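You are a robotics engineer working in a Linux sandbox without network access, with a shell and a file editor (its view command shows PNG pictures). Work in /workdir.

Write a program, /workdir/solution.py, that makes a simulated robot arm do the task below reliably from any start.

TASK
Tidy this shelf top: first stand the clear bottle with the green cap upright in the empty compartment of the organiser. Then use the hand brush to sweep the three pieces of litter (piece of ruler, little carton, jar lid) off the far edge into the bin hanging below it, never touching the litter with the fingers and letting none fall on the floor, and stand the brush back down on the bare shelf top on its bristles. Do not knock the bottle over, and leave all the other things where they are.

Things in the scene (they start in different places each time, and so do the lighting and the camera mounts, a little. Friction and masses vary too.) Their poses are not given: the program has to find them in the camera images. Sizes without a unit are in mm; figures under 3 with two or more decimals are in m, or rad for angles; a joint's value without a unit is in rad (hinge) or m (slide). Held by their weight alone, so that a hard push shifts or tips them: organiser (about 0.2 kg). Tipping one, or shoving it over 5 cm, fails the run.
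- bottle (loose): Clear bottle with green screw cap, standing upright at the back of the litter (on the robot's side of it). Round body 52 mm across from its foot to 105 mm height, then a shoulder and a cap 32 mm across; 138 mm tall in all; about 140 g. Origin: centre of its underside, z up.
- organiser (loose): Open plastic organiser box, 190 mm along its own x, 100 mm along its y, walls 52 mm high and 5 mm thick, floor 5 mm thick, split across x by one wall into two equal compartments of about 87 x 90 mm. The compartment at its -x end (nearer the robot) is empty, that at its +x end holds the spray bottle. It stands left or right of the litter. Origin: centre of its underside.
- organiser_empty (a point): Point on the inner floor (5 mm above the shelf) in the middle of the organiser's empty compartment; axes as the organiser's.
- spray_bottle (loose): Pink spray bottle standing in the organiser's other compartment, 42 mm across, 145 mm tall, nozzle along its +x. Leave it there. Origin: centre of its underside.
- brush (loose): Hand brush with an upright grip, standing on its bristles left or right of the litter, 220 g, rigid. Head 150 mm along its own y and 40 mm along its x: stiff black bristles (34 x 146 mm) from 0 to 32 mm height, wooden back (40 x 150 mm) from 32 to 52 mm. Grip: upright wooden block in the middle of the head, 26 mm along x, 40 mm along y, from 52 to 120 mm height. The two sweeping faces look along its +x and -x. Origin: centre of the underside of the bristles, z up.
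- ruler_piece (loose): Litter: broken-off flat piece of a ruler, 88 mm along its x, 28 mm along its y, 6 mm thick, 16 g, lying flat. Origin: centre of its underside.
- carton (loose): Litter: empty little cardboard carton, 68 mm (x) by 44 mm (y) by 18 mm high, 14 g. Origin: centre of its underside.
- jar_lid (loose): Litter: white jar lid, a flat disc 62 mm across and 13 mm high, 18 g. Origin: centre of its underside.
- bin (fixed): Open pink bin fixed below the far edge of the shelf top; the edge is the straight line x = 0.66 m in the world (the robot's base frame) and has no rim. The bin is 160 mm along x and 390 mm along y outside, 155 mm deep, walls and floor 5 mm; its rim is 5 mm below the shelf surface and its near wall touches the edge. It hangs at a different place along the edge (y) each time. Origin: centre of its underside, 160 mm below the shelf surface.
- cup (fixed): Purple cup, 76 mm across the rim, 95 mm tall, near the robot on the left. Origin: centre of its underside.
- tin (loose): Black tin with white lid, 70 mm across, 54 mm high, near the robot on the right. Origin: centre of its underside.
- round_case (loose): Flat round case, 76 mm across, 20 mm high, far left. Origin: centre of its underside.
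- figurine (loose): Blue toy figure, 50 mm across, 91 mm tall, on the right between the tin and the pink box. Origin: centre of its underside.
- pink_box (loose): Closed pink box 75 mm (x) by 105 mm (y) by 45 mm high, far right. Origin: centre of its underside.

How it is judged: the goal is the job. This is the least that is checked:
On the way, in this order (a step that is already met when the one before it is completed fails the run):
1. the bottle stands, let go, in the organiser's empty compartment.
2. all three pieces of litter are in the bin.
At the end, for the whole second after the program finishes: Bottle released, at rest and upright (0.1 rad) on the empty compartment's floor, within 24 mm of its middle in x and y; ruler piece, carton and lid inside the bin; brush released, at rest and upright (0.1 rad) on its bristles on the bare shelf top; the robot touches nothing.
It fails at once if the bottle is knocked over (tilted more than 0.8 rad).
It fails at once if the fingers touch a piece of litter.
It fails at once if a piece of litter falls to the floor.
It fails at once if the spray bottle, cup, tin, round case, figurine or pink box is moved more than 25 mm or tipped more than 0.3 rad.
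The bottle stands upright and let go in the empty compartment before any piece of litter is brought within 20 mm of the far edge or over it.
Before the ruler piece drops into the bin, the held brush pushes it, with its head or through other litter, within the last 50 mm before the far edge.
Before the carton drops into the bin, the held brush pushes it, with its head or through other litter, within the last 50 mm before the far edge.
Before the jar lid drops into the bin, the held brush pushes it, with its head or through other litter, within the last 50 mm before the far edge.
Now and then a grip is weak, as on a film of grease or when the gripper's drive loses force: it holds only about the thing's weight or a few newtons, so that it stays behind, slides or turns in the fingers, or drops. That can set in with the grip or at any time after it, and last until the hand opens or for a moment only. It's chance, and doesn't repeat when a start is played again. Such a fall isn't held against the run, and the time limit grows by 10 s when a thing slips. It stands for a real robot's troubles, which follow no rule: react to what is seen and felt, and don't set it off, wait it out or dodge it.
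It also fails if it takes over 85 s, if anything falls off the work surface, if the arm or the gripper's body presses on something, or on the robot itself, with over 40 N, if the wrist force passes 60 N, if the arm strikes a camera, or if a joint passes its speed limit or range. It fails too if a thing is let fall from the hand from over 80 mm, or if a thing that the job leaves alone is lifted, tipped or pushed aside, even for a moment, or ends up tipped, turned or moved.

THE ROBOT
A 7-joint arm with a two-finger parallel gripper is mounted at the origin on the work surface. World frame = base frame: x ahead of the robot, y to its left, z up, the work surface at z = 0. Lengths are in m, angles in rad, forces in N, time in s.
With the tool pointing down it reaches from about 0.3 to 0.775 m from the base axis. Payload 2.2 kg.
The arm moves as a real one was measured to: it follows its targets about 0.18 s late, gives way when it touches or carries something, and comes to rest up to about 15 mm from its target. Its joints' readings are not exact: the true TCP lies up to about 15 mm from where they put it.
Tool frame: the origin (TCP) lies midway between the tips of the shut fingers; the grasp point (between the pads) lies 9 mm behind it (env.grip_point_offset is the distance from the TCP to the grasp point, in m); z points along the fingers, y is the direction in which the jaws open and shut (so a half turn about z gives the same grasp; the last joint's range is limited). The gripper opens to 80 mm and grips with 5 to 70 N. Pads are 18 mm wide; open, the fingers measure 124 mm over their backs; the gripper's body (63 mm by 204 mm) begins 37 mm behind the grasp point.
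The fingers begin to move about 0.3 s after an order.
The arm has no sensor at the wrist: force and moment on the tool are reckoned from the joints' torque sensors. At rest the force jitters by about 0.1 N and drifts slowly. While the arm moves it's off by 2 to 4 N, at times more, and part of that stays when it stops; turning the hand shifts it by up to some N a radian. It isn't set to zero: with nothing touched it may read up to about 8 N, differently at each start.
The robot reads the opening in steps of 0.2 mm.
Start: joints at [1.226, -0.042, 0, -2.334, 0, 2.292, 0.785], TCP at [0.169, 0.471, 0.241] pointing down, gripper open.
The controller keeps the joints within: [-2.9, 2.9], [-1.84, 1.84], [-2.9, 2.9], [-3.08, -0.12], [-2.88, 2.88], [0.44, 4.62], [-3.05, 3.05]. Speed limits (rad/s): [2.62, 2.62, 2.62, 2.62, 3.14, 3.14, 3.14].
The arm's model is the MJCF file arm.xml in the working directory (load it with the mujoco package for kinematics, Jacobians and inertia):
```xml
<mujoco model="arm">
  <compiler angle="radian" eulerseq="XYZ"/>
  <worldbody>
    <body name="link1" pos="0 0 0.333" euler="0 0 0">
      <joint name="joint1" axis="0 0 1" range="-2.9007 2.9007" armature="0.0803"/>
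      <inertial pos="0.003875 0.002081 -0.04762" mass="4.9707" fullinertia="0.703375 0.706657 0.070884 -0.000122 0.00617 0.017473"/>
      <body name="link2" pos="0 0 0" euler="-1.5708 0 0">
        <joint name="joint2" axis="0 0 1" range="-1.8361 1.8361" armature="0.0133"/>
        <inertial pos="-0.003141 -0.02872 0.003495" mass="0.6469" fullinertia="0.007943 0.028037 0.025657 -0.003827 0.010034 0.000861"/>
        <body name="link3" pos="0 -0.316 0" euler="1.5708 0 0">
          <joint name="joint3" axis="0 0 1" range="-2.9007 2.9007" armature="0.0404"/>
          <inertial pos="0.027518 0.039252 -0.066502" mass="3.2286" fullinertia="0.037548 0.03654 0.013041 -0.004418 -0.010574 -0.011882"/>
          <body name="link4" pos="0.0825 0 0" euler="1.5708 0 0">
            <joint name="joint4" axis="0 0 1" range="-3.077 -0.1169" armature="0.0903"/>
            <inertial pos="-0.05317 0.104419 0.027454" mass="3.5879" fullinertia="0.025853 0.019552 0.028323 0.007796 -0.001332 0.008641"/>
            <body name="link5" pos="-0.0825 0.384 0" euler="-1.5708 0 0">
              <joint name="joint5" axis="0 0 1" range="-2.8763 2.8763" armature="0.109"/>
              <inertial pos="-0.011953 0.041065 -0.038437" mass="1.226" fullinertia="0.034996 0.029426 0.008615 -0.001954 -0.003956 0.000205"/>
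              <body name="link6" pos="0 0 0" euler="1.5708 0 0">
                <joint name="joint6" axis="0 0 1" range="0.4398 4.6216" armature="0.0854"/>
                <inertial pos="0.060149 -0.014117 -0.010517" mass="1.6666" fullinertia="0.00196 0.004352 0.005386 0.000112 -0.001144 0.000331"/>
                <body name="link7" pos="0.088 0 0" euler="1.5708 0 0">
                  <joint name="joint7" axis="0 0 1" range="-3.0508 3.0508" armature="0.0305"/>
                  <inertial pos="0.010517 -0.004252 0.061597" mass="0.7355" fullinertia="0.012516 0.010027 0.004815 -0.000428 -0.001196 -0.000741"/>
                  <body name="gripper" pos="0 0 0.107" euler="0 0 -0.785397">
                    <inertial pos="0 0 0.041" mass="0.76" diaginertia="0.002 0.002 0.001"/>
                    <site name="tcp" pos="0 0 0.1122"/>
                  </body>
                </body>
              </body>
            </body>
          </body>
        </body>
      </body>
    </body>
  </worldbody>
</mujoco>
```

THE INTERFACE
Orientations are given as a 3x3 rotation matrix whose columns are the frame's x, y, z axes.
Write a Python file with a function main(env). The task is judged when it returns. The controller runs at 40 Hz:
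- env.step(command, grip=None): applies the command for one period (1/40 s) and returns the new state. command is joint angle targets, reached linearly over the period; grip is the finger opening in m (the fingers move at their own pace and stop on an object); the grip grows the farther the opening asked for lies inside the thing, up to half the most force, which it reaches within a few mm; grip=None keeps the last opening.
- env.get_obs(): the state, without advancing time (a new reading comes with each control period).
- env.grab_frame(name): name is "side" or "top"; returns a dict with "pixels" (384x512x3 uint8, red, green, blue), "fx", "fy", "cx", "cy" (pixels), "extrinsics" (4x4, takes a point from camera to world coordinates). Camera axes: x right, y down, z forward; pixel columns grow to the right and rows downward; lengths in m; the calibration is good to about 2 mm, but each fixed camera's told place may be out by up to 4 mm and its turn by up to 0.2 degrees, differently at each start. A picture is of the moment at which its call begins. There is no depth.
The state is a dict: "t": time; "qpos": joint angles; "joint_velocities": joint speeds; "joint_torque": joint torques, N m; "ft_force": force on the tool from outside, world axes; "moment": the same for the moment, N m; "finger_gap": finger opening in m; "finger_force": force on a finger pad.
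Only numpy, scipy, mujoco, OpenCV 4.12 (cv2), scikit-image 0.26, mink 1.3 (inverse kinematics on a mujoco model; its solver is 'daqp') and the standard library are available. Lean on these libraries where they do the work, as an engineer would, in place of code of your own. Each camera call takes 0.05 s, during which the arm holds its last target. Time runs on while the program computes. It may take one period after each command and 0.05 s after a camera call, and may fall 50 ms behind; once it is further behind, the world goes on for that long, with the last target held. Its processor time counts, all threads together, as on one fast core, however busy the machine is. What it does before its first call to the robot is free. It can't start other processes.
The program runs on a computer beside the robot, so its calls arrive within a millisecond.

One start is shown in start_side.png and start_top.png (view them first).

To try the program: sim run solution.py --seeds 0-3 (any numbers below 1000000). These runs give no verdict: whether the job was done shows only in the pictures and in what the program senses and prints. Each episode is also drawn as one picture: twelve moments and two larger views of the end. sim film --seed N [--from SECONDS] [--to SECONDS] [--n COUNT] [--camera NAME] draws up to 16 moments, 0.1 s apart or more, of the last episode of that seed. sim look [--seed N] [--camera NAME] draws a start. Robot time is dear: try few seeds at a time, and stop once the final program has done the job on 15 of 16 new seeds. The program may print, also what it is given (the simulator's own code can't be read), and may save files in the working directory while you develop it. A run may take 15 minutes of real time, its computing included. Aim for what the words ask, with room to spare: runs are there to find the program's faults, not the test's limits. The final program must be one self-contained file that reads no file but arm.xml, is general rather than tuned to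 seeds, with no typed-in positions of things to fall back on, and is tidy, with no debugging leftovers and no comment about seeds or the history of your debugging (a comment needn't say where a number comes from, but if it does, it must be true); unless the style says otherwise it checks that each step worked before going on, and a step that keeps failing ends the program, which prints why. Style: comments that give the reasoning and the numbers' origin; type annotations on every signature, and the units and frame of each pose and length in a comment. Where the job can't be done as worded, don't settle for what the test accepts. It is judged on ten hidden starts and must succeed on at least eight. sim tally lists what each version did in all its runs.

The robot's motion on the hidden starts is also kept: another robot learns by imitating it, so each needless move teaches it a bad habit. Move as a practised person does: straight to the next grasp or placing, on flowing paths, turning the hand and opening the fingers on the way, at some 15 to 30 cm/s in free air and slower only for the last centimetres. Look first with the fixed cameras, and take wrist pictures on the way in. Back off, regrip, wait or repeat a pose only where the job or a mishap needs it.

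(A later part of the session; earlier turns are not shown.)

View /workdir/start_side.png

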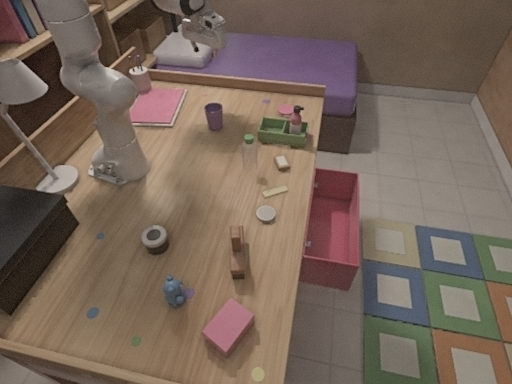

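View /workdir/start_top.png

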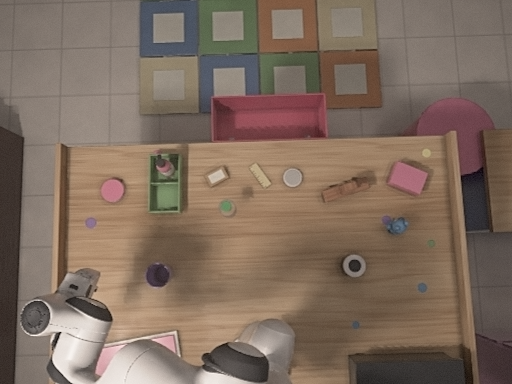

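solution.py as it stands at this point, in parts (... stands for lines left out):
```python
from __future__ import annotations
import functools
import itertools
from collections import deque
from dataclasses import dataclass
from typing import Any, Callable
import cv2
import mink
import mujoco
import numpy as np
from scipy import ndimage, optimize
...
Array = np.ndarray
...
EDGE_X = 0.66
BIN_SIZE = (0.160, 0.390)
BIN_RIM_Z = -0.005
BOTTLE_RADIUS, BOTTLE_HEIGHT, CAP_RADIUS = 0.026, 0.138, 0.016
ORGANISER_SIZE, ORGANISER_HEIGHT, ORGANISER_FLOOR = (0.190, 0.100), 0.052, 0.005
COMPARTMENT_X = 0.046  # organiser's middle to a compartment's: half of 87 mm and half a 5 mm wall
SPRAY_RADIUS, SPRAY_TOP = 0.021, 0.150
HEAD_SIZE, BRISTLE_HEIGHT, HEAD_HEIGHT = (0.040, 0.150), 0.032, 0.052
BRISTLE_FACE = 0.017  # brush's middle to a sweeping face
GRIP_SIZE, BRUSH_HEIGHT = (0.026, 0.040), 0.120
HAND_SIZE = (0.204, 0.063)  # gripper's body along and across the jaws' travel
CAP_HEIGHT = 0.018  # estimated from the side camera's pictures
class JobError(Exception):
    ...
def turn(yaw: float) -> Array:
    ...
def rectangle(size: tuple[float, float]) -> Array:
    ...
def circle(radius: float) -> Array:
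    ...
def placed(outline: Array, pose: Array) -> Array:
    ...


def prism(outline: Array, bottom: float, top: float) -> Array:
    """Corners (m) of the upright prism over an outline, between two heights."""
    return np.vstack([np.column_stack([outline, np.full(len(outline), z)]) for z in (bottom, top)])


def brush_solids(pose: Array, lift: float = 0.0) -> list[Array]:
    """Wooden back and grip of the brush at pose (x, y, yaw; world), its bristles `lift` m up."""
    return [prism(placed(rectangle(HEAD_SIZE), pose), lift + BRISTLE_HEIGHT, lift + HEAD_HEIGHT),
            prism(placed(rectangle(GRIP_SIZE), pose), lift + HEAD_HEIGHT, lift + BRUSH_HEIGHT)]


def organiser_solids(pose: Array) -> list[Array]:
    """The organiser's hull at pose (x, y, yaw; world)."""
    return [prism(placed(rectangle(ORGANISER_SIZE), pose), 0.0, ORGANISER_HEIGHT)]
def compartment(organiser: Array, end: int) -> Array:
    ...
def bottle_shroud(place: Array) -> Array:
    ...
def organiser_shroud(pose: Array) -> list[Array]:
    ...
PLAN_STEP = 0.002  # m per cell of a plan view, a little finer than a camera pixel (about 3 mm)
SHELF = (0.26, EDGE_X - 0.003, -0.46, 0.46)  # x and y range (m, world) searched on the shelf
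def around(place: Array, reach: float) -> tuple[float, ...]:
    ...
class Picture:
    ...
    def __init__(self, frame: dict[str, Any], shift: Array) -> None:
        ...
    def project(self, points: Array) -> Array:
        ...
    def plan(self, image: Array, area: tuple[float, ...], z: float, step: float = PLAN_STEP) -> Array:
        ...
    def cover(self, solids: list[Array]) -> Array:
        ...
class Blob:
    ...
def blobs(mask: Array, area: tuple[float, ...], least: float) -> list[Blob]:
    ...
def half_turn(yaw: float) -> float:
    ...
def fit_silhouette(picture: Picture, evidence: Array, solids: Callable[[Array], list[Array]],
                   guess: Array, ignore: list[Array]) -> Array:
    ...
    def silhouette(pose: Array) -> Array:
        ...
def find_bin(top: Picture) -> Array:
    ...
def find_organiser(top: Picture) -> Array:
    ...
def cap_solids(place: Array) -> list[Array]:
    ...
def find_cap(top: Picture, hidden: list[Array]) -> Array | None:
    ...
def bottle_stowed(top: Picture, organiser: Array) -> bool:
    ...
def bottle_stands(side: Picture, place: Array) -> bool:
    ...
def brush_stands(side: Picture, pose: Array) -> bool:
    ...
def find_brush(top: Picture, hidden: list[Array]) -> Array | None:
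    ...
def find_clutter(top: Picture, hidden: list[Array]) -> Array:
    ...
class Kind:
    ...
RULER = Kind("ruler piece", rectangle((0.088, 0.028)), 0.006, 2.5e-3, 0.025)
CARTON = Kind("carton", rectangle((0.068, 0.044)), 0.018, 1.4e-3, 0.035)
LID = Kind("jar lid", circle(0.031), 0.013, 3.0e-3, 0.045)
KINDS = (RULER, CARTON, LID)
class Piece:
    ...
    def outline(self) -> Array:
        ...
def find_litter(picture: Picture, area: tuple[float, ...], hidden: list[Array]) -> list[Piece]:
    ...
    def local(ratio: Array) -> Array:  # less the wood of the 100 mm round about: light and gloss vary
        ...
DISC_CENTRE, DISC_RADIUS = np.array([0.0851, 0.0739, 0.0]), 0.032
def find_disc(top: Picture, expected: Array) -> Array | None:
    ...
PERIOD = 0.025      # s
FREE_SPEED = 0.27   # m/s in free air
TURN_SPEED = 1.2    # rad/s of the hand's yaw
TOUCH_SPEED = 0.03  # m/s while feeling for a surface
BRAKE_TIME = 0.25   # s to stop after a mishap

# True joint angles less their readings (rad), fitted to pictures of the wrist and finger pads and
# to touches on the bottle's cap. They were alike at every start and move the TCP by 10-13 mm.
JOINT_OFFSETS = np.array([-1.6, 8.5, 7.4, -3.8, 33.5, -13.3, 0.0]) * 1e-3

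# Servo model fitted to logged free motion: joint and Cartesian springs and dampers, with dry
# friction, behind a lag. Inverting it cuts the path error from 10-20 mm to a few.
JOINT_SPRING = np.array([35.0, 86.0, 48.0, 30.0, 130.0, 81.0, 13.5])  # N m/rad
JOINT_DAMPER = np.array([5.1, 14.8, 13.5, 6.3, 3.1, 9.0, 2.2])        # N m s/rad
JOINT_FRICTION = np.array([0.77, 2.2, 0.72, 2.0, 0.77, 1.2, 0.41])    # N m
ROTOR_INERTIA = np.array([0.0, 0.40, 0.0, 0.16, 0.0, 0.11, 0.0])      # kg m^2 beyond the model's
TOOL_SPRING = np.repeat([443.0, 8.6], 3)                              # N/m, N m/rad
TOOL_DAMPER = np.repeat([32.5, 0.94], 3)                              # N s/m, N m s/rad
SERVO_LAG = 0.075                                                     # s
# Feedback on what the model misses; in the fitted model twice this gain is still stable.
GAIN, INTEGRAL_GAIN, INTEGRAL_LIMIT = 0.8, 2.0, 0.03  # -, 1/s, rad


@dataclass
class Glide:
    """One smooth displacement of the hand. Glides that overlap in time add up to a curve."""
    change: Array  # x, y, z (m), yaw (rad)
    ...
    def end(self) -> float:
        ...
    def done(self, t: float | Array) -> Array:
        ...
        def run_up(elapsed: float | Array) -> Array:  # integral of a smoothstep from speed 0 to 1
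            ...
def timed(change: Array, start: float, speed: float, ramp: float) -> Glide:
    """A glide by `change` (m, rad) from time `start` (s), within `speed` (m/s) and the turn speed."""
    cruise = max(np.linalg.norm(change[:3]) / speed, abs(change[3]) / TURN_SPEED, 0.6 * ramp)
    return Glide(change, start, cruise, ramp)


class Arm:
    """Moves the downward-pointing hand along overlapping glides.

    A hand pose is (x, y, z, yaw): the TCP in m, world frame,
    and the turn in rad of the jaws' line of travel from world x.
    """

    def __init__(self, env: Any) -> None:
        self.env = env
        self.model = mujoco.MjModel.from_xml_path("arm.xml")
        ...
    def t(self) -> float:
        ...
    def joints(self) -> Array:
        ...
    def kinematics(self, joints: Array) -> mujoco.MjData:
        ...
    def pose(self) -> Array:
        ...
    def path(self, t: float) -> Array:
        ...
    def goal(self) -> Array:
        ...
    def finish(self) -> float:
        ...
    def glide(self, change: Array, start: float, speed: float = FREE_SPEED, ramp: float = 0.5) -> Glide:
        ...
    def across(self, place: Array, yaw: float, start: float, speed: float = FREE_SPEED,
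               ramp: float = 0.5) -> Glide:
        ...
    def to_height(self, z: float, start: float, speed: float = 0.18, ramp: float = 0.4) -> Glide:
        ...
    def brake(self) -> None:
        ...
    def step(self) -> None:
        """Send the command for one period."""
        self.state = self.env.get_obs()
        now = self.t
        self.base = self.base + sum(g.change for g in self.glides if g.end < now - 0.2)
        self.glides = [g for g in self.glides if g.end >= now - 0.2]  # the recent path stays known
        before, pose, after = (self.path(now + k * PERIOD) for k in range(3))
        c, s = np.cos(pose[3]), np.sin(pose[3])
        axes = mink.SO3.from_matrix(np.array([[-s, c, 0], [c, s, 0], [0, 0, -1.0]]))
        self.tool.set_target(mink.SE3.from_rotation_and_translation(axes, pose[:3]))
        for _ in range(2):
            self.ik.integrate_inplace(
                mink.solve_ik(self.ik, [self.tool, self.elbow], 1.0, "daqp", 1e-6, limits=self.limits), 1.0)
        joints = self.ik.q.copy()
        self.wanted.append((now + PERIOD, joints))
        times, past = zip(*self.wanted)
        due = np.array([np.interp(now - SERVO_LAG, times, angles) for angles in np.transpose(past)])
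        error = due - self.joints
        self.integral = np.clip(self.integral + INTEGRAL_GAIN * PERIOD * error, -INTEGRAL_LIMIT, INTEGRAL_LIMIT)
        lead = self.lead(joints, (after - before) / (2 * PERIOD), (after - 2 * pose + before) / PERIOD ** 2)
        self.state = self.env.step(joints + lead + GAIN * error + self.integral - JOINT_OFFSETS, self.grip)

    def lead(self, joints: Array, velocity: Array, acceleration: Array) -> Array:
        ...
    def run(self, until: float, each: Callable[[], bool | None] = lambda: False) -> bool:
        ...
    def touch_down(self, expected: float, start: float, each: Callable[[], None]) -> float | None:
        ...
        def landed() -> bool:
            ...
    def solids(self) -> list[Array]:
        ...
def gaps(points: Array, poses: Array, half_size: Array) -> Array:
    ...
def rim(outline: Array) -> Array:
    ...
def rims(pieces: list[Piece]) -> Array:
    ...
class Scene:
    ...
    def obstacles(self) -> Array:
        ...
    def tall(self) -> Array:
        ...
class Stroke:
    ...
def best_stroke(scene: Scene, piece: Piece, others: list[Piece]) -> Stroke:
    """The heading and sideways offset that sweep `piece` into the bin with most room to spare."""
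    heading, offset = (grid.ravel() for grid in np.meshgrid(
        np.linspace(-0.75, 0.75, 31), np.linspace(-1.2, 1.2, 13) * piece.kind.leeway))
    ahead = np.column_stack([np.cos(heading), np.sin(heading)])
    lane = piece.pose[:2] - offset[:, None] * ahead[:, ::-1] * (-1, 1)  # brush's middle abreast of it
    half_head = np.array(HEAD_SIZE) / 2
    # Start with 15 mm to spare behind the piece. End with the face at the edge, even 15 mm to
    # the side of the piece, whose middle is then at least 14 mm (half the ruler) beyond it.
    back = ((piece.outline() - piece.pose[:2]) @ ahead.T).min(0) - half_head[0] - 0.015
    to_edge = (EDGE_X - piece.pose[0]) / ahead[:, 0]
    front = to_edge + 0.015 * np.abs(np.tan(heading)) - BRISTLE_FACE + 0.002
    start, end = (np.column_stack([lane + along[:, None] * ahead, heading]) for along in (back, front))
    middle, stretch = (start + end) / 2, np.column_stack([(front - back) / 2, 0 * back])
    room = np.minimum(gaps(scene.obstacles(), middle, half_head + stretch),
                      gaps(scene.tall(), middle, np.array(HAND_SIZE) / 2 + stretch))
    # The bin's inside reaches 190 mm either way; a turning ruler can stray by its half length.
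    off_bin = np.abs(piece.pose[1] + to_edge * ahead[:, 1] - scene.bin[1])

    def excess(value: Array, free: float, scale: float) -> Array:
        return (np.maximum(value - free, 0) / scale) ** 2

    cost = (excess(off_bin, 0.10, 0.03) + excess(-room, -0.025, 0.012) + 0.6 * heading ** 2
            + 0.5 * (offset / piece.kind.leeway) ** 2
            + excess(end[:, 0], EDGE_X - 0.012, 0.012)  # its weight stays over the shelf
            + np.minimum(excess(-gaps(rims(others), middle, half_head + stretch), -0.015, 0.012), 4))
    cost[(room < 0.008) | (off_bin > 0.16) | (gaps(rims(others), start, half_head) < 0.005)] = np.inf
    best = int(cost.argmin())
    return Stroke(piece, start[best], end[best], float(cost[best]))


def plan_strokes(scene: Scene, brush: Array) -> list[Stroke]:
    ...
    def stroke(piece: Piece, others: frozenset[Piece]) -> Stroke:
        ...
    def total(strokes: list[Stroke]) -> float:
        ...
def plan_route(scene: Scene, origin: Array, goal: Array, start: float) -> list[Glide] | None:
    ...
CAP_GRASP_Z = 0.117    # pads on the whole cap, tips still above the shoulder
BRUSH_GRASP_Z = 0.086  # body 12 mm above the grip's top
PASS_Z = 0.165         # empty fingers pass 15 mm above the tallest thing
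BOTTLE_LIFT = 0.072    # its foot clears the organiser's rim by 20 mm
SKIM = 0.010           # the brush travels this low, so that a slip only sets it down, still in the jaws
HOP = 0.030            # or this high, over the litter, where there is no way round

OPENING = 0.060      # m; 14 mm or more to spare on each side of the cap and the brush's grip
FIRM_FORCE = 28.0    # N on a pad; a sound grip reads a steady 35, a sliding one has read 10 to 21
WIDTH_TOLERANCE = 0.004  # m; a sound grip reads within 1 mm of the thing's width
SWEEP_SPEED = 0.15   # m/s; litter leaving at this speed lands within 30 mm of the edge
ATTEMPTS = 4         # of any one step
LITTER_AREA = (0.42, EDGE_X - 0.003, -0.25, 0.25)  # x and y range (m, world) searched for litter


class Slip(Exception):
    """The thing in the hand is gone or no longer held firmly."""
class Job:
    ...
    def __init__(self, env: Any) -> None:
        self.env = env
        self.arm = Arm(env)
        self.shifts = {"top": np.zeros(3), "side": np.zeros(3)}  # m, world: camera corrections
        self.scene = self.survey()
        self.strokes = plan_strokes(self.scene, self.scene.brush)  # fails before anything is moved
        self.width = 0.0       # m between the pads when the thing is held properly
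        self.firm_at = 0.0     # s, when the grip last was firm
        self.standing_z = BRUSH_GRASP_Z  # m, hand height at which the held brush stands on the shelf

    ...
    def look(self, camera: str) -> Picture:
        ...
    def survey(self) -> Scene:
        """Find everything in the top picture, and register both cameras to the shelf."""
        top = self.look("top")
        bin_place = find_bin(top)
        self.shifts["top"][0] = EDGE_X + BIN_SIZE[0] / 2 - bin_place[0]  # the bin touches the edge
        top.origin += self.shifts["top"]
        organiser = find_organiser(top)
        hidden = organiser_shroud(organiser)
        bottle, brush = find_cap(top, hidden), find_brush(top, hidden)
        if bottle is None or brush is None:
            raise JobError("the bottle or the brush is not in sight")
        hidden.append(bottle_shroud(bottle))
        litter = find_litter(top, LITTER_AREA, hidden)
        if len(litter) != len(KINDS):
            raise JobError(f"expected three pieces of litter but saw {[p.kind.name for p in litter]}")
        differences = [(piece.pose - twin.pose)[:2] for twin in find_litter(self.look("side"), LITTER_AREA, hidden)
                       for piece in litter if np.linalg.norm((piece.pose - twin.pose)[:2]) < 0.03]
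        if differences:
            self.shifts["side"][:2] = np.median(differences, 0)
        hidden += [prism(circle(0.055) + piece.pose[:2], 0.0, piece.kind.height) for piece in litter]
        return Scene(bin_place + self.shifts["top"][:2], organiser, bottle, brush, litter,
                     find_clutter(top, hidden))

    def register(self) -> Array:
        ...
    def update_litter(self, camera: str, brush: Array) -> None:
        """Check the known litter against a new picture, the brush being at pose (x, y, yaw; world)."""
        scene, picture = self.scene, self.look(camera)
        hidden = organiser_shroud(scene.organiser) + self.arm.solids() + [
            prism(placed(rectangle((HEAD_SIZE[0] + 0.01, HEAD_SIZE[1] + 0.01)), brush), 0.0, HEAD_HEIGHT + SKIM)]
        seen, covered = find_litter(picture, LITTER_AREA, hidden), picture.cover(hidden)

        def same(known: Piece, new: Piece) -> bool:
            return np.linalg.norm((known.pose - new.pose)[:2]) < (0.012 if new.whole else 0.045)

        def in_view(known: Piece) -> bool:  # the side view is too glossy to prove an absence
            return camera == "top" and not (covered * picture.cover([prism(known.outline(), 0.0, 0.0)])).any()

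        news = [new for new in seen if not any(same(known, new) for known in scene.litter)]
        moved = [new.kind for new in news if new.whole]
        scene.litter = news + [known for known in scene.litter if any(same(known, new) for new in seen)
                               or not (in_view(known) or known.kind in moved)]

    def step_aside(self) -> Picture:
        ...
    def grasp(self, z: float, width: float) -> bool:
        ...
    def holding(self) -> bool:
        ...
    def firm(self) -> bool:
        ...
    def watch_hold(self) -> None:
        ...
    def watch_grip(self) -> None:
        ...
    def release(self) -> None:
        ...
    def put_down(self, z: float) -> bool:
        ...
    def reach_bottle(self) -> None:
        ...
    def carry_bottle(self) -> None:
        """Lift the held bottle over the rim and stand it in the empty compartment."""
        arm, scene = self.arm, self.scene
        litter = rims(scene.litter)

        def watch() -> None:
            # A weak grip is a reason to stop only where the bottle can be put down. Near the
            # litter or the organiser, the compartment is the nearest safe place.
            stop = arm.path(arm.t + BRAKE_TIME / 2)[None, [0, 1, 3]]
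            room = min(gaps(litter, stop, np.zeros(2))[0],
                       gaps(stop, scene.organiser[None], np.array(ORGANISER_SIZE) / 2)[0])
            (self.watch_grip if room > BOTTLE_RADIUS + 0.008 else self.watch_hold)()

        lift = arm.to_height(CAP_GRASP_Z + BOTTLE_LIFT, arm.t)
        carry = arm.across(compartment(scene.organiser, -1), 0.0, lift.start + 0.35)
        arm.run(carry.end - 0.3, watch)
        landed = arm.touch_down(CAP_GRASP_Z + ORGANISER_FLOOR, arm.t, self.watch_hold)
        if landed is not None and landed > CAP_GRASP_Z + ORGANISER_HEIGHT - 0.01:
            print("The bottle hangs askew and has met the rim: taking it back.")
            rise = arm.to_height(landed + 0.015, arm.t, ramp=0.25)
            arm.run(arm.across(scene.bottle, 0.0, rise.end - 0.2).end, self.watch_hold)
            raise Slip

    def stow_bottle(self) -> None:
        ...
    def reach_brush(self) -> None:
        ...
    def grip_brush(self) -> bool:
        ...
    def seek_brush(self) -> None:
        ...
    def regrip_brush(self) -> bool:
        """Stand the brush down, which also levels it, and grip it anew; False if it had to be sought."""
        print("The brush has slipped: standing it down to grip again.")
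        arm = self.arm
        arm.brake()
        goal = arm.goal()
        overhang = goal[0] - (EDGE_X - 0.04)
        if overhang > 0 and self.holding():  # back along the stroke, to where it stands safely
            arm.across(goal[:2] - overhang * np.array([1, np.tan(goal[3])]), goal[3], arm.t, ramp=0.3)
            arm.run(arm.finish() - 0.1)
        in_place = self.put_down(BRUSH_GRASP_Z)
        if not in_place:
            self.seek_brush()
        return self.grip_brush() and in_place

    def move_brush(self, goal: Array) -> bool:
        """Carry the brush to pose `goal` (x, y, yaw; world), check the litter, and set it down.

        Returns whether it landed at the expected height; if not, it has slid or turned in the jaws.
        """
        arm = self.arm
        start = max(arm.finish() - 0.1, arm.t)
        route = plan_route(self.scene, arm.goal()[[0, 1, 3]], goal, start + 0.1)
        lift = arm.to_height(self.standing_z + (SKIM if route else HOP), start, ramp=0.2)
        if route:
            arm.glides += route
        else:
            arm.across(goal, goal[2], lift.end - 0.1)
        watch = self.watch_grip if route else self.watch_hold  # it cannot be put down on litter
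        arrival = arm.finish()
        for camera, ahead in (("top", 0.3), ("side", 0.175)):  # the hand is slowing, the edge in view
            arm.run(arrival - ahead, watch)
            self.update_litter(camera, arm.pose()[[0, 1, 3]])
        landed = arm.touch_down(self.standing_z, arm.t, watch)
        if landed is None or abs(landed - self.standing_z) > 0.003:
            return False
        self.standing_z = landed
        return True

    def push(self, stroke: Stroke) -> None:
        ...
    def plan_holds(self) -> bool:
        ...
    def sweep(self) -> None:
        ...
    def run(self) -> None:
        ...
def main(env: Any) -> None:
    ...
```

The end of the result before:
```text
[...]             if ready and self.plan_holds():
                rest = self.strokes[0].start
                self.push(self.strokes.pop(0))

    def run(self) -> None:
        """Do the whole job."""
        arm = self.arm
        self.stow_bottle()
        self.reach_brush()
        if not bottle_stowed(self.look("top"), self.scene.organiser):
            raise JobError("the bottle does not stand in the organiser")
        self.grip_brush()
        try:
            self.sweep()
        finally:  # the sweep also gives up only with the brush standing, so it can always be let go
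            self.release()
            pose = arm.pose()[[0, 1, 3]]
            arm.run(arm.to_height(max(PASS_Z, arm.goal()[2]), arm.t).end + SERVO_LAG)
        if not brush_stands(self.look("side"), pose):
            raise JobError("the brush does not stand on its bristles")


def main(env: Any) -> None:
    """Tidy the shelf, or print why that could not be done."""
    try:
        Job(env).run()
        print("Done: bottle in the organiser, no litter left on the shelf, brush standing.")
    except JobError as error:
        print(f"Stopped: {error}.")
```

```bash
cd /workdir; cat p1.py p2.py p3.py > solution.py; python - <<'E'
def rep(a,b):
    global s
    assert a in s,a
    s=s.replace(a,b)
s=open('solution.py').read()
s='''"""Tidy a shelf: stand a bottle in an organiser, then sweep three pieces of litter into a bin.

One top picture locates everything, and the sweep is planned before anything is moved. On the way
to the bottle, a disc on the wrist ties the camera's frame to the arm's. Each piece gets one
straight stroke, angled towards the bin where need be. Pad force, finger gap and landing height
reveal a slipping grip; pictures taken on the way confirm each step.

Lengths are in m, angles in rad, times in s. The world frame is the robot's base frame: x ahead,
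y to the left, z up from the shelf top.
"""
'''+s
rep("FIRM_FORCE = 28.0    # N on a pad; a sound grip reads a steady 35, a sliding one has read 10 to 21","FIRM_FORCE = 32.0    # N on a pad; a sound grip reads a steady 34 to 35, a sliding one less")
rep("# Feedback on what the model misses; in the fitted model twice this gain is still stable.","# Feedback on what the model misses; in the fitted model a gain of 1.5 is still stable.")
rep("They were alike at every start and move the TCP by 10-13 mm.","They belong to the arm and move the TCP by 10-13 mm.")
rep("litter leaving at this speed lands within 30 mm of the edge","litter leaving at this speed flies under 30 mm as it drops")
rep('''        if landed is None or abs(landed - self.standing_z) > 0.003:
            return False
        self.standing_z = landed
        return True
''','''        if landed is None:
            return False
        expected, self.standing_z = self.standing_z, landed
        return abs(landed - expected) < 0.003
''')
rep("in_place = self.put_down(BRUSH_GRASP_Z)","in_place = self.put_down(self.standing_z)")
rep('''    A hand pose is (x, y, z, yaw): the TCP in m, world frame,
    and the turn in rad of the jaws' line of travel from world x.''','''    A hand pose is (x, y, z, yaw): the TCP in m in the world frame, and the turn in rad of the
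    jaws' line of travel from world x.''')
rep('''        self.integral = np.clip(self.integral + INTEGRAL_GAIN * PERIOD * error, -INTEGRAL_LIMIT, INTEGRAL_LIMIT)
''','''        self.integral = (self.integral + INTEGRAL_GAIN * PERIOD * error).clip(-WINDUP, WINDUP)
''')
rep("GAIN, INTEGRAL_GAIN, INTEGRAL_LIMIT =","GAIN, INTEGRAL_GAIN, WINDUP =")
rep('''        differences = [(piece.pose - twin.pose)[:2] for twin in find_litter(self.look("side"), LITTER_AREA, hidden)
                       for piece in litter if np.linalg.norm((piece.pose - twin.pose)[:2]) < 0.03]
''','''        twins = find_litter(self.look("side"), LITTER_AREA, hidden)
        differences = [(piece.pose - twin.pose)[:2] for piece in litter for twin in twins
                       if np.linalg.norm((piece.pose - twin.pose)[:2]) < 0.03]
''')
rep('''        hidden = organiser_shroud(scene.organiser) + self.arm.solids() + [
            prism(placed(rectangle((HEAD_SIZE[0] + 0.01, HEAD_SIZE[1] + 0.01)), brush), 0.0, HEAD_HEIGHT + SKIM)]
''','''        head = placed(rectangle((HEAD_SIZE[0] + 0.01, HEAD_SIZE[1] + 0.01)), brush)
        hidden = [*organiser_shroud(scene.organiser), *self.arm.solids(), prism(head, 0.0, HEAD_HEIGHT + SKIM)]
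''')
rep("        news = [new","        # What is unexplained is a piece that has moved or not fallen; a hidden piece stays known.\n        news = [new")
rep('''def brush_solids(pose: Array, lift: float = 0.0) -> list[Array]:
    """Wooden back and grip of the brush at pose (x, y, yaw; world), its bristles `lift` m up."""
    return [prism(placed(rectangle(HEAD_SIZE), pose), lift + BRISTLE_HEIGHT, lift + HEAD_HEIGHT),
            prism(placed(rectangle(GRIP_SIZE), pose), lift + HEAD_HEIGHT, lift + BRUSH_HEIGHT)]''','''def brush_solids(pose: Array) -> list[Array]:
    """Wooden back and grip (m, world) of the brush standing at pose (x, y, yaw; world)."""
    return [prism(placed(rectangle(HEAD_SIZE), pose), BRISTLE_HEIGHT, HEAD_HEIGHT),
            prism(placed(rectangle(GRIP_SIZE), pose), HEAD_HEIGHT, BRUSH_HEIGHT)]''')
rep("        self.strokes = plan_strokes(self.scene, self.scene.brush)  # fails before anything is moved","        self.strokes = plan_strokes(self.scene, self.scene.brush)")
rep('''        """Lift the held bottle over the rim and stand it in the empty compartment."""''','''        """Lift the held bottle over the rim and stand it in the empty compartment, or raise Slip."""''')
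rep("        # Start with 15 mm","        # Start with 15 mm") if False else None
open('solution.py','w').write(s)
E
awk 'length>112{print FILENAME": "FNR": "length}' solution.py; wc -l solution.py; sed -n 1,420p solution.py
```

```bash
cd /workdir; python tall.py | grep -c ERR; sim run solution.py --seeds 1000-1007
```

```text
1118 solution.py
"""Tidy a shelf: stand a bottle in an organiser, then sweep three pieces of litter into a bin.

One top picture locates everything, and the sweep is planned before anything is moved. On the way
to the bottle, a disc on the wrist ties the camera's frame to the arm's. Each piece gets one
straight stroke, angled towards the bin where need be. Pad force, finger gap and landing height
reveal a slipping grip; pictures taken on the way confirm each step.

Lengths are in m, angles in rad, times in s. The world frame is the robot's base frame: x ahead,
y to the left, z up from the shelf top.
"""
from __future__ import annotations

import functools
import itertools
from collections import deque
from dataclasses import dataclass
from typing import Any, Callable

import cv2
import mink
import mujoco
import numpy as np
from scipy import ndimage, optimize

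cv2.setNumThreads(1)  # all threads' time is charged together, so more of them gain nothing

Array = np.ndarray

# Sizes from the task description (m).
EDGE_X = 0.66
BIN_SIZE = (0.160, 0.390)
BIN_RIM_Z = -0.005
BOTTLE_RADIUS, BOTTLE_HEIGHT, CAP_RADIUS = 0.026, 0.138, 0.016
ORGANISER_SIZE, ORGANISER_HEIGHT, ORGANISER_FLOOR = (0.190, 0.100), 0.052, 0.005
COMPARTMENT_X = 0.046  # organiser's middle to a compartment's: half of 87 mm and half a 5 mm wall
SPRAY_RADIUS, SPRAY_TOP = 0.021, 0.150
HEAD_SIZE, BRISTLE_HEIGHT, HEAD_HEIGHT = (0.040, 0.150), 0.032, 0.052
BRISTLE_FACE = 0.017  # brush's middle to a sweeping face
GRIP_SIZE, BRUSH_HEIGHT = (0.026, 0.040), 0.120
HAND_SIZE = (0.204, 0.063)  # gripper's body along and across the jaws' travel
CAP_HEIGHT = 0.018  # estimated from the side camera's pictures


class JobError(Exception):
    """The job cannot go on; the message says why."""


# ----------------------------------------------------------------------------- geometry

def turn(yaw: float) -> Array:
    """2x2 matrix of a turn by yaw (rad)."""
    return np.array([[np.cos(yaw), -np.sin(yaw)], [np.sin(yaw), np.cos(yaw)]])


def rectangle(size: tuple[float, float]) -> Array:
    """Corners (m) of a rectangle about the origin, in order round it."""
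    return np.array([[1, 1], [-1, 1], [-1, -1], [1, -1]]) * np.array(size) / 2


def circle(radius: float) -> Array:
    """Points (m) round a circle about the origin."""
    angles = np.linspace(0, 2 * np.pi, 16, endpoint=False)
    return radius * np.column_stack([np.cos(angles), np.sin(angles)])


def placed(outline: Array, pose: Array) -> Array:
    """An outline (m, own frame) put at pose = (x, y, yaw) in the world."""
    return outline @ turn(pose[2]).T + pose[:2]


def prism(outline: Array, bottom: float, top: float) -> Array:
    """Corners (m) of the upright prism over an outline, between two heights."""
    return np.vstack([np.column_stack([outline, np.full(len(outline), z)]) for z in (bottom, top)])


def brush_solids(pose: Array) -> list[Array]:
    """Wooden back and grip (m, world) of the brush standing at pose (x, y, yaw; world)."""
    return [prism(placed(rectangle(HEAD_SIZE), pose), BRISTLE_HEIGHT, HEAD_HEIGHT),
            prism(placed(rectangle(GRIP_SIZE), pose), HEAD_HEIGHT, BRUSH_HEIGHT)]


def organiser_solids(pose: Array) -> list[Array]:
    """The organiser's hull at pose (x, y, yaw; world)."""
    return [prism(placed(rectangle(ORGANISER_SIZE), pose), 0.0, ORGANISER_HEIGHT)]


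def compartment(organiser: Array, end: int) -> Array:
    """World (x, y) in m of the middle of the empty (end = -1) or the spray bottle's (+1) half."""
    return placed(np.array([end * COMPARTMENT_X, 0.0]), organiser)


def bottle_shroud(place: Array) -> Array:
    """A solid (m, world) that encloses a bottle at world (x, y) with its blurred edges."""
    return prism(circle(BOTTLE_RADIUS + 0.005) + place, 0.0, SPRAY_TOP)


def organiser_shroud(pose: Array) -> list[Array]:
    """Solids (m, world) that enclose the organiser at pose (x, y, yaw), both bottles in it and
    the green tint it casts on the wood."""
    box = placed(rectangle((ORGANISER_SIZE[0] + 0.03, ORGANISER_SIZE[1] + 0.03)), pose)
    return [prism(box, 0.0, ORGANISER_HEIGHT)] + [bottle_shroud(compartment(pose, end)) for end in (-1, 1)]


# ----------------------------------------------------------------------------- pictures

PLAN_STEP = 0.002  # m per cell of a plan view, a little finer than a camera pixel (about 3 mm)
SHELF = (0.26, EDGE_X - 0.003, -0.46, 0.46)  # x and y range (m, world) searched on the shelf


def around(place: Array, reach: float) -> tuple[float, ...]:
    """The area (x0, x1, y0, y1; world) within `reach` m of a world (x, y) in m."""
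    return place[0] - reach, place[0] + reach, place[1] - reach, place[1] + reach


class Picture:
    """One camera frame, with its colours expressed relative to the shelf's wood.

    `red` is log(R/G) and `blue` is log(B/G), each less the wood's value. Brightness cancels in
    the ratios and the light's tint in the subtraction, so shadows hardly show in them. In sample
    pictures `red` is -0.3 or less on green, about -0.14 on white, -0.1 on the ruler and +0.1 on
    the brush, and more on pink; `blue` is about +0.16 on white and pink and near 0 on the rest.
    The thresholds below lie about half way between such a value and the wood's.
    """

    def __init__(self, frame: dict[str, Any], shift: Array) -> None:
        """`shift` (m, world) corrects the camera's told place."""
        self.focal = np.array([frame["fx"], frame["fy"]])
        self.centre = np.array([frame["cx"], frame["cy"]])
        self.axes = np.array(frame["extrinsics"])[:3, :3]
        self.origin = np.array(frame["extrinsics"])[:3, 3] + shift
        smooth = cv2.GaussianBlur(frame["pixels"].astype(np.float32), (0, 0), 0.6)
        r, g, b = cv2.split(cv2.log(smooth + 4.0))  # the 4 keeps the noise of black small
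        self.light, self.red, self.blue = g, r - g, b - g
        for ratio in (self.red, self.blue):  # most of the searched area is bare wood
            ratio -= np.median(self.plan(ratio, SHELF, 0.0, 0.01))

    def project(self, points: Array) -> Array:
        """Pixel (column, row) of world points (m)."""
        local = (points - self.origin) @ self.axes
        return local[..., :2] / local[..., 2:] * self.focal + self.centre

    def plan(self, image: Array, area: tuple[float, ...], z: float, step: float = PLAN_STEP) -> Array:
        """An image as a plan view of area = (x0, x1, y0, y1; m, world) at height z (m).

        Cell (i, j) shows the world point (x0 + i step, y0 + j step, z).
        """
        columns, rows = round((area[3] - area[2]) / step), round((area[1] - area[0]) / step)
        cell_to_world = np.column_stack([[0, step, 0], [step, 0, 0], (area[0], area[2], z) - self.origin])
        camera = np.vstack([np.column_stack([np.diag(self.focal), self.centre]), [0, 0, 1]])
        return cv2.warpPerspective(image, camera @ self.axes.T @ cell_to_world, (columns, rows),
                                   flags=cv2.INTER_LINEAR | cv2.WARP_INVERSE_MAP,
                                   borderMode=cv2.BORDER_REPLICATE)

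    def cover(self, solids: list[Array]) -> Array:
        """Image that is 1 where any of the convex solids (corners in m, world) is seen."""
        image = np.zeros(self.red.shape, np.float32)
        for corners in solids:
            cv2.fillConvexPoly(image, cv2.convexHull(self.project(corners).round().astype(np.int32)), 1)
        return image


@dataclass
class Blob:
    """A patch of colour in a plan view."""
    pose: Array    # world x, y (m) and the direction (rad) of its long axis
    size: Array    # length and width (m) of the rectangle with its second moments
    area: float    # m^2
    cells: Array   # mask in the plan view


def blobs(mask: Array, area: tuple[float, ...], least: float) -> list[Blob]:
    """Connected parts of a plan view's mask that cover over `least` m^2, largest first."""
    count, labels, stats, _ = cv2.connectedComponentsWithStats(mask.astype(np.uint8))
    found = []
    for label in range(1, count):
        covered = stats[label, cv2.CC_STAT_AREA] * PLAN_STEP ** 2
        if covered > least:
            cells = labels == label
            points = np.argwhere(cells) * PLAN_STEP + (area[0], area[2])
            spread, axes = np.linalg.eigh(np.cov(points.T))
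            pose = np.append(points.mean(0), np.arctan2(axes[1, 1], axes[0, 1]))
            found.append(Blob(pose, np.sqrt(12 * np.abs(spread[::-1])), covered, cells))
    return sorted(found, key=lambda blob: -blob.area)


def half_turn(yaw: float) -> float:
    """The yaw (rad) within +-pi/2 that is the same for a thing with half-turn symmetry."""
    return (yaw + np.pi / 2) % np.pi - np.pi / 2


def fit_silhouette(picture: Picture, evidence: Array, solids: Callable[[Array], list[Array]],
                   guess: Array, ignore: list[Array]) -> Array:
    """Pose (m, rad; world) at which the solids' silhouette best matches `evidence` (0 to 1).

    Fitting the solid's outline, not a flat blob, accounts for the parallax of its height.
    """
    near = cv2.dilate(picture.cover(solids(guess)), np.ones((11, 11))) > picture.cover(ignore)
    pixels, seen = np.argwhere(near)[:, ::-1].astype(float), np.clip(evidence[near], 0, 1)

    def silhouette(pose: Array) -> Array:
        outside = np.full(len(pixels), np.inf)  # signed distance in pixels
        for corners in solids(pose):
            points = picture.project(corners)
            hull = points[cv2.convexHull(points.astype(np.float32), returnPoints=False)[:, 0]]
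            edges = np.roll(hull, -1, 0) - hull
            normals = edges[:, ::-1] * (1, -1) / np.linalg.norm(edges, axis=1, keepdims=True)
            outside = np.minimum(outside, (pixels @ normals.T - (hull * normals).sum(1)).max(1))
        return 0.5 - 0.5 * np.tanh(outside)  # edges are blurred over about two pixels

    scale = np.array([0.003, 0.003, 0.05])[:len(guess)]  # each moves the outline about a pixel
    fit = optimize.least_squares(lambda x: silhouette(guess + x * scale) - seen,
                                 np.zeros(len(guess)), xtol=1e-2, ftol=1e-4, max_nfev=15)
    return guess + fit.x * scale


def find_bin(top: Picture) -> Array:
    """World (x, y) in m of the middle of the bin's rim."""
    area = (EDGE_X - 0.03, EDGE_X + 0.19, -0.40, 0.40)
    pink = (top.plan(top.red, area, BIN_RIM_Z) > 0.15) & (top.plan(top.blue, area, BIN_RIM_Z) > 0.05)
    for blob in blobs(ndimage.binary_fill_holes(pink), area, 0.6 * np.prod(BIN_SIZE)):
        cells = np.argwhere(ndimage.binary_opening(blob.cells, np.ones((15, 15))))
        return (cells.min(0) + cells.max(0)) / 2 * PLAN_STEP + (area[0], area[2])
    raise JobError("the bin is not in sight")


def find_organiser(top: Picture) -> Array:
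    """Pose (x, y, yaw; world) of the organiser, its +x end pointing away from the robot."""
    red, blue = (top.plan(ratio, SHELF, ORGANISER_HEIGHT / 2) for ratio in (top.red, top.blue))
    green = (red < -0.16) & (blue < 0.1)
    for blob in blobs(green, SHELF, 0.4 * np.prod(ORGANISER_SIZE)):
        # The spray bottle bites into the green, which spoils moments but not the enclosing box.
        corners = cv2.boxPoints(cv2.minAreaRect(np.argwhere(blob.cells).astype(np.float32)))
        long_side = max(corners[1] - corners[0], corners[2] - corners[1], key=np.linalg.norm)
        guess = np.append(corners.mean(0) * PLAN_STEP + (SHELF[0], SHELF[2]),
                          half_turn(np.arctan2(long_side[1], long_side[0])))
        spray = prism(circle(SPRAY_RADIUS + 0.012) + compartment(guess, 1), 0.0, SPRAY_TOP)
        return fit_silhouette(top, top.red / np.median(red[blob.cells]), organiser_solids, guess, [spray])
    raise JobError("the organiser is not in sight")


def cap_solids(place: Array) -> list[Array]:
    """The cap of the bottle standing on the shelf at world (x, y) in m."""
    return [prism(circle(CAP_RADIUS) + place[:2], BOTTLE_HEIGHT - CAP_HEIGHT, BOTTLE_HEIGHT)]


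def find_cap(top: Picture, hidden: list[Array]) -> Array | None:
    """World (x, y) in m of the bottle standing on the shelf, by its cap, outside `hidden`."""
    z = BOTTLE_HEIGHT - CAP_HEIGHT / 2
    green = (top.plan(top.red, SHELF, z) < -0.22) & (top.plan(top.blue, SHELF, z) < 0.1)
    green &= top.plan(top.cover(hidden), SHELF, z) == 0
    for blob in blobs(green, SHELF, 0.55 * np.pi * CAP_RADIUS ** 2):  # green stickers are smaller
        if blob.size[0] < 3 * CAP_RADIUS:
            depth = np.percentile(top.plan(top.red, SHELF, z)[blob.cells], 25)
            return fit_silhouette(top, top.red / depth, cap_solids, blob.pose[:2], hidden)
    return None


def bottle_stowed(top: Picture, organiser: Array) -> bool:
    """Whether the cap is seen at its standing height within about 20 mm of the middle of the
    empty compartment of the organiser at pose (x, y, yaw; world).

    Both are green, but the cap is a deeper green, and the clear body round it a paler one: in
    sample pictures the contrast is 0.14 or more with the bottle and at most 0.06 without.
    """
    red = top.plan(top.red, around(compartment(organiser, -1), 0.046),
                   ORGANISER_FLOOR + BOTTLE_HEIGHT - CAP_HEIGHT / 2)
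    radius = np.hypot(*np.mgrid[-12:13, -12:13]) * PLAN_STEP
    core = ndimage.median_filter(red, footprint=radius < 0.011)
    ring = ndimage.percentile_filter(red, 25, footprint=(radius > 0.019) & (radius < 0.024))
    return bool((ring - core)[12:-12, 12:-12].max() > 0.09)


def bottle_stands(side: Picture, place: Array) -> bool:
    """Whether the cap seen from above at world (x, y) in m is at its standing height, too."""
    red = side.plan(side.red, around(place, 0.02), BOTTLE_HEIGHT - CAP_HEIGHT / 2)
    return bool(np.percentile(red, 20) < -0.13)  # in glare the cap pales to -0.2


def brush_stands(side: Picture, pose: Array) -> bool:
    """Whether the brown grip is seen where it is on a brush standing at pose (x, y, yaw; world)."""
    upper_grip = prism(placed(rectangle(GRIP_SIZE), pose), 0.08, 0.11)
    return bool(np.percentile(side.red[side.cover([upper_grip]) > 0], 70) > 0.05)


def find_brush(top: Picture, hidden: list[Array]) -> Array | None:
    """Pose (x, y, yaw; world) of the brush standing on the shelf, outside `hidden`."""
    # Brown is redder than the wood. So are pink and purple, but they are also bluer; and so
    # are shadows, but they are less blue, which adding some of `blue` cancels.
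    bluish = cv2.dilate((top.blue > 0.1).astype(np.uint8), np.ones((5, 5)))
    brown = np.clip(top.red + 0.6 * top.blue, 0, 0.15) * (1 - bluish) * (1 - top.cover(hidden))
    step, reach = 0.004, 24  # cells; 96 mm holds the head at any yaw, with a border
    plan = cv2.copyMakeBorder(top.plan(brown, SHELF, HEAD_HEIGHT, step), *[reach] * 4,
                              cv2.BORDER_CONSTANT)
    cells = np.moveaxis(np.mgrid[-reach:reach + 1, -reach:reach + 1], 0, -1) * step
    best, guess = -np.inf, np.zeros(3)
    for yaw in np.linspace(-np.pi / 2, np.pi / 2, 24, endpoint=False):
        outside = (np.abs(cells @ turn(yaw)) - np.array(HEAD_SIZE) / 2).max(-1)
        head, border = outside < 0, (outside > 0.002) & (outside < 0.014)
        kernel = (head / head.sum() - border / border.sum()).astype(np.float32)
        _, score, _, (j, i) = cv2.minMaxLoc(cv2.matchTemplate(plan, kernel, cv2.TM_CCORR))
        if score > best:
            best, guess = score, np.array([SHELF[0] + i * step, SHELF[2] + j * step, yaw])
    if best < 0.025:  # in sample pictures the brush scores about 0.04 or more, the rest under 0.02
        return None
    level = max(best, np.median(brown[top.cover(brush_solids(guess)) > 0]))
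    return fit_silhouette(top, (brown / level - 0.2) / 0.7, brush_solids, guess, hidden)


def find_clutter(top: Picture, hidden: list[Array]) -> Array:
    """World (x, y) in m of points round everything outside `hidden` that is not wood-coloured."""
    coloured = (top.plan(top.blue, SHELF, 0.0) > 0.09) & (top.plan(top.cover(hidden), SHELF, 0.0) == 0)
    coloured = cv2.morphologyEx(coloured.astype(np.uint8), cv2.MORPH_OPEN, np.ones((5, 5)))
    contours, _ = cv2.findContours(coloured, cv2.RETR_EXTERNAL, cv2.CHAIN_APPROX_NONE)
    cells = np.vstack([np.empty((0, 2))] + [contour[::5, 0, ::-1] for contour in contours])
    return cells * PLAN_STEP + (SHELF[0], SHELF[2])


@dataclass(frozen=True, eq=False)
class Kind:
    """A kind of litter."""
    name: str
    outline: Array  # m, own frame
    height: float   # m
    pale: float     # m^2 of its top that is paler than wood
    leeway: float   # m it may lie from the brush's middle and still stay on the face as it turns


RULER = Kind("ruler piece", rectangle((0.088, 0.028)), 0.006, 2.5e-3, 0.025)
CARTON = Kind("carton", rectangle((0.068, 0.044)), 0.018, 1.4e-3, 0.035)
LID = Kind("jar lid", circle(0.031), 0.013, 3.0e-3, 0.045)
KINDS = (RULER, CARTON, LID)


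@dataclass(eq=False)
class Piece:
    """A piece of litter on the shelf."""
    kind: Kind
    pose: Array         # x, y (m), yaw (rad); world
    whole: bool = True  # False if only part of it was seen, so that kind and pose are rough

    def outline(self) -> Array:
        """Its outline in m, world."""
        return placed(self.kind.outline, self.pose)


def find_litter(picture: Picture, area: tuple[float, ...], hidden: list[Array]) -> list[Piece]:
    """The litter seen in an area (x0, x1, y0, y1; world) of the shelf, outside `hidden`.

    All three pieces are less red than wood. The ruler is yellow, the lid and the carton's
    label are white, and the label has about half the lid's area.
    """
    z = LID.height
    free = picture.plan(picture.cover(hidden), area, z) == 0

    def local(ratio: Array) -> Array:  # less the wood of the 100 mm round about: light and gloss vary
        plan = picture.plan(ratio, area, z) * free
        return plan - cv2.resize(ndimage.median_filter(plan[::4, ::4], 13), plan.shape[::-1])

    red, blue = local(picture.red), local(picture.blue)
    # Grain and gloss move `red` and `blue` in opposite ways, so adding them shows the ruler even
    # at its faintest, a `red` of -0.045.
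    yellow = (red + 0.5 * blue < -0.024) & (red + blue < -0.012) & (red < -0.02)
    white = (blue - red > 0.12) & (red < -0.035)
    pale = cv2.morphologyEx(((yellow | white) & free).astype(np.uint8), cv2.MORPH_OPEN, np.ones((5, 5)))
    pieces = []
    for blob in blobs(pale, area, CARTON.pale / 2):
        if blob.size[0] > 0.11 or np.median(red[blob.cells]) < -0.22:
            continue
        ruler = np.median(blue[blob.cells]) < 0.06 or blob.size[0] > 0.072  # glare can whiten it
        white_area = white[blob.cells].sum() * PLAN_STEP ** 2
        kind = RULER if ruler else LID if white_area > (LID.pale + CARTON.pale) / 2 else CARTON
        # Slide along the line of sight to the height of this kind's top.
        sight = np.append(blob.pose[:2], z) - picture.origin
        place = blob.pose[:2] + sight[:2] / sight[2] * (kind.height - z)
        whole = blob.area > 0.8 * kind.pale and free[ndimage.binary_dilation(blob.cells, iterations=2)].all()
        pieces.append(Piece(kind, np.append(place, blob.pose[2]), bool(whole)))
    return pieces


# The dark disc on top of the wrist, measured in calibration pictures: m, link 6's frame.
DISC_CENTRE, DISC_RADIUS = np.array([0.0851, 0.0739, 0.0]), 0.032


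def find_disc(top: Picture, expected: Array) -> Array | None:
    """How far (x, y in m, world) from its expected place (m, world) the wrist's disc appears."""
    step, half, search = 0.001, 42, 24  # m per cell; cells of the template and of the search
    view = top.plan(top.light, around(expected, (half + search) * step), expected[2], step)
    beyond = (np.hypot(*np.mgrid[-half:half + 1, -half:half + 1]) * step - DISC_RADIUS) / 0.003
    kernel = beyond * np.exp(-beyond ** 2 / 2)  # a dark-to-light edge, blurred by 3 mm
    kernel /= np.where(kernel > 0, kernel[kernel > 0].sum(), -kernel[kernel < 0].sum())
    score = cv2.matchTemplate(view, kernel.astype(np.float32), cv2.TM_CCORR)
    if score.max() < 0.3:  # the disc's edge is a step of 0.6 or more in log brightness
        return None
    peak = np.maximum(score - 0.9 * score.max(), 0)  # its centroid is finer than a cell
    return (np.array(ndimage.center_of_mass(peak)) - search) * step


# ----------------------------------------------------------------------------- the arm

PERIOD = 0.025      # s
FREE_SPEED = 0.27   # m/s in free air
TURN_SPEED = 1.2    # rad/s of the hand's yaw
TOUCH_SPEED = 0.03  # m/s while feeling for a surface
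BRAKE_TIME = 0.25   # s to stop after a mishap

# True joint angles less their readings (rad), fitted to pictures of the wrist and finger pads and
# to touches on the bottle's cap. They belong to the arm and move the TCP by 10-13 mm.
JOINT_OFFSETS = np.array([-1.6, 8.5, 7.4, -3.8, 33.5, -13.3, 0.0]) * 1e-3

# Servo model fitted to logged free motion: joint and Cartesian springs and dampers, with dry
# friction, behind a lag. Inverting it cuts the path error from 10-20 mm to a few.
JOINT_SPRING = np.array([35.0, 86.0, 48.0, 30.0, 130.0, 81.0, 13.5])  # N m/rad
JOINT_DAMPER = np.array([5.1, 14.8, 13.5, 6.3, 3.1, 9.0, 2.2])        # N m s/rad
JOINT_FRICTION = np.array([0.77, 2.2, 0.72, 2.0, 0.77, 1.2, 0.41])    # N m
ROTOR_INERTIA = np.array([0.0, 0.40, 0.0, 0.16, 0.0, 0.11, 0.0])      # kg m^2 beyond the model's
TOOL_SPRING = np.repeat([443.0, 8.6], 3)                              # N/m, N m/rad
TOOL_DAMPER = np.repeat([32.5, 0.94], 3)                              # N s/m, N m s/rad
SERVO_LAG = 0.075                                                     # s
# Feedback on what the model misses; in the fitted model a gain of 1.5 is still stable.
GAIN, INTEGRAL_GAIN, WINDUP = 0.8, 2.0, 0.03  # -, 1/s, rad
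```

```text
0
seed 1000: ran (24.17 s)
  peaks (forces smoothed over 0.04 s; joint_speed as a share of its limit): {'wrist_N': 6.43, 'joint_speed': 0.41}
  printed:
    Done: bottle in the organiser, no litter left on the shelf, brush standing.
seed 1001: ran (24.25 s)
  peaks (forces smoothed over 0.04 s; joint_speed as a share of its limit): {'wrist_N': 6.54, 'joint_speed': 0.39}
  printed:
    Done: bottle in the organiser, no litter left on the shelf, brush standing.
seed 1002: ran (24.42 s)
  peaks (forces smoothed over 0.04 s; joint_speed as a share of its limit): {'wrist_N': 6.48, 'joint_speed': 0.39}
  printed:
    Done: bottle in the organiser, no litter left on the shelf, brush standing.
seed 1003: ran (24.07 s)
  peaks (forces smoothed over 0.04 s; joint_speed as a share of its limit): {'wrist_N': 4.55, 'joint_speed': 0.39}
  printed:
    Done: bottle in the organiser, no litter left on the shelf, brush standing.
seed 1004: ran (24.52 s)
  peaks (forces smoothed over 0.04 s; joint_speed as a share of its limit): {'wrist_N': 7.96, 'joint_speed': 0.47}
  printed:
    Done: bottle in the organiser, no litter left on the shelf, brush standing.
seed 1005: ran (24.52 s)
  peaks (forces smoothed over 0.04 s; joint_speed as a share of its limit): {'wrist_N': 7.15, 'joint_speed': 0.38}
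  printed:
    Done: bottle in the organiser, no litter left on the shelf, brush standing.
seed 1006: ran (23.85 s)
  peaks (forces smoothed over 0.04 s; joint_speed as a share of its limit): {'wrist_N': 8.11, 'joint_speed': 0.38}
  printed:
    Done: bottle in the organiser, no litter left on the shelf, brush standing.
seed 1007: ran (24.65 s)
  peaks (forces smoothed over 0.04 s; joint_speed as a share of its limit): {'wrist_N': 7.64, 'joint_speed': 0.39}
  printed:
    Done: bottle in the organiser, no litter left on the shelf, brush standing.
seed 1000 drawn, picture: /workdir/pics/film_101_1000.png
seed 1001 drawn, picture: /workdir/pics/film_101_1001.png
seed 1002 drawn, picture: /workdir/pics/film_101_1002.png
seed 1003 drawn, picture: /workdir/pics/film_101_1003.png
seed 1004 drawn, picture: /workdir/pics/film_101_1004.png
seed 1005 drawn, picture: /workdir/pics/film_101_1005.png
seed 1006 drawn, picture: /workdir/pics/film_101_1006.png
seed 1007 drawn, picture: /workdir/pics/film_101_1007.png
8 run
```

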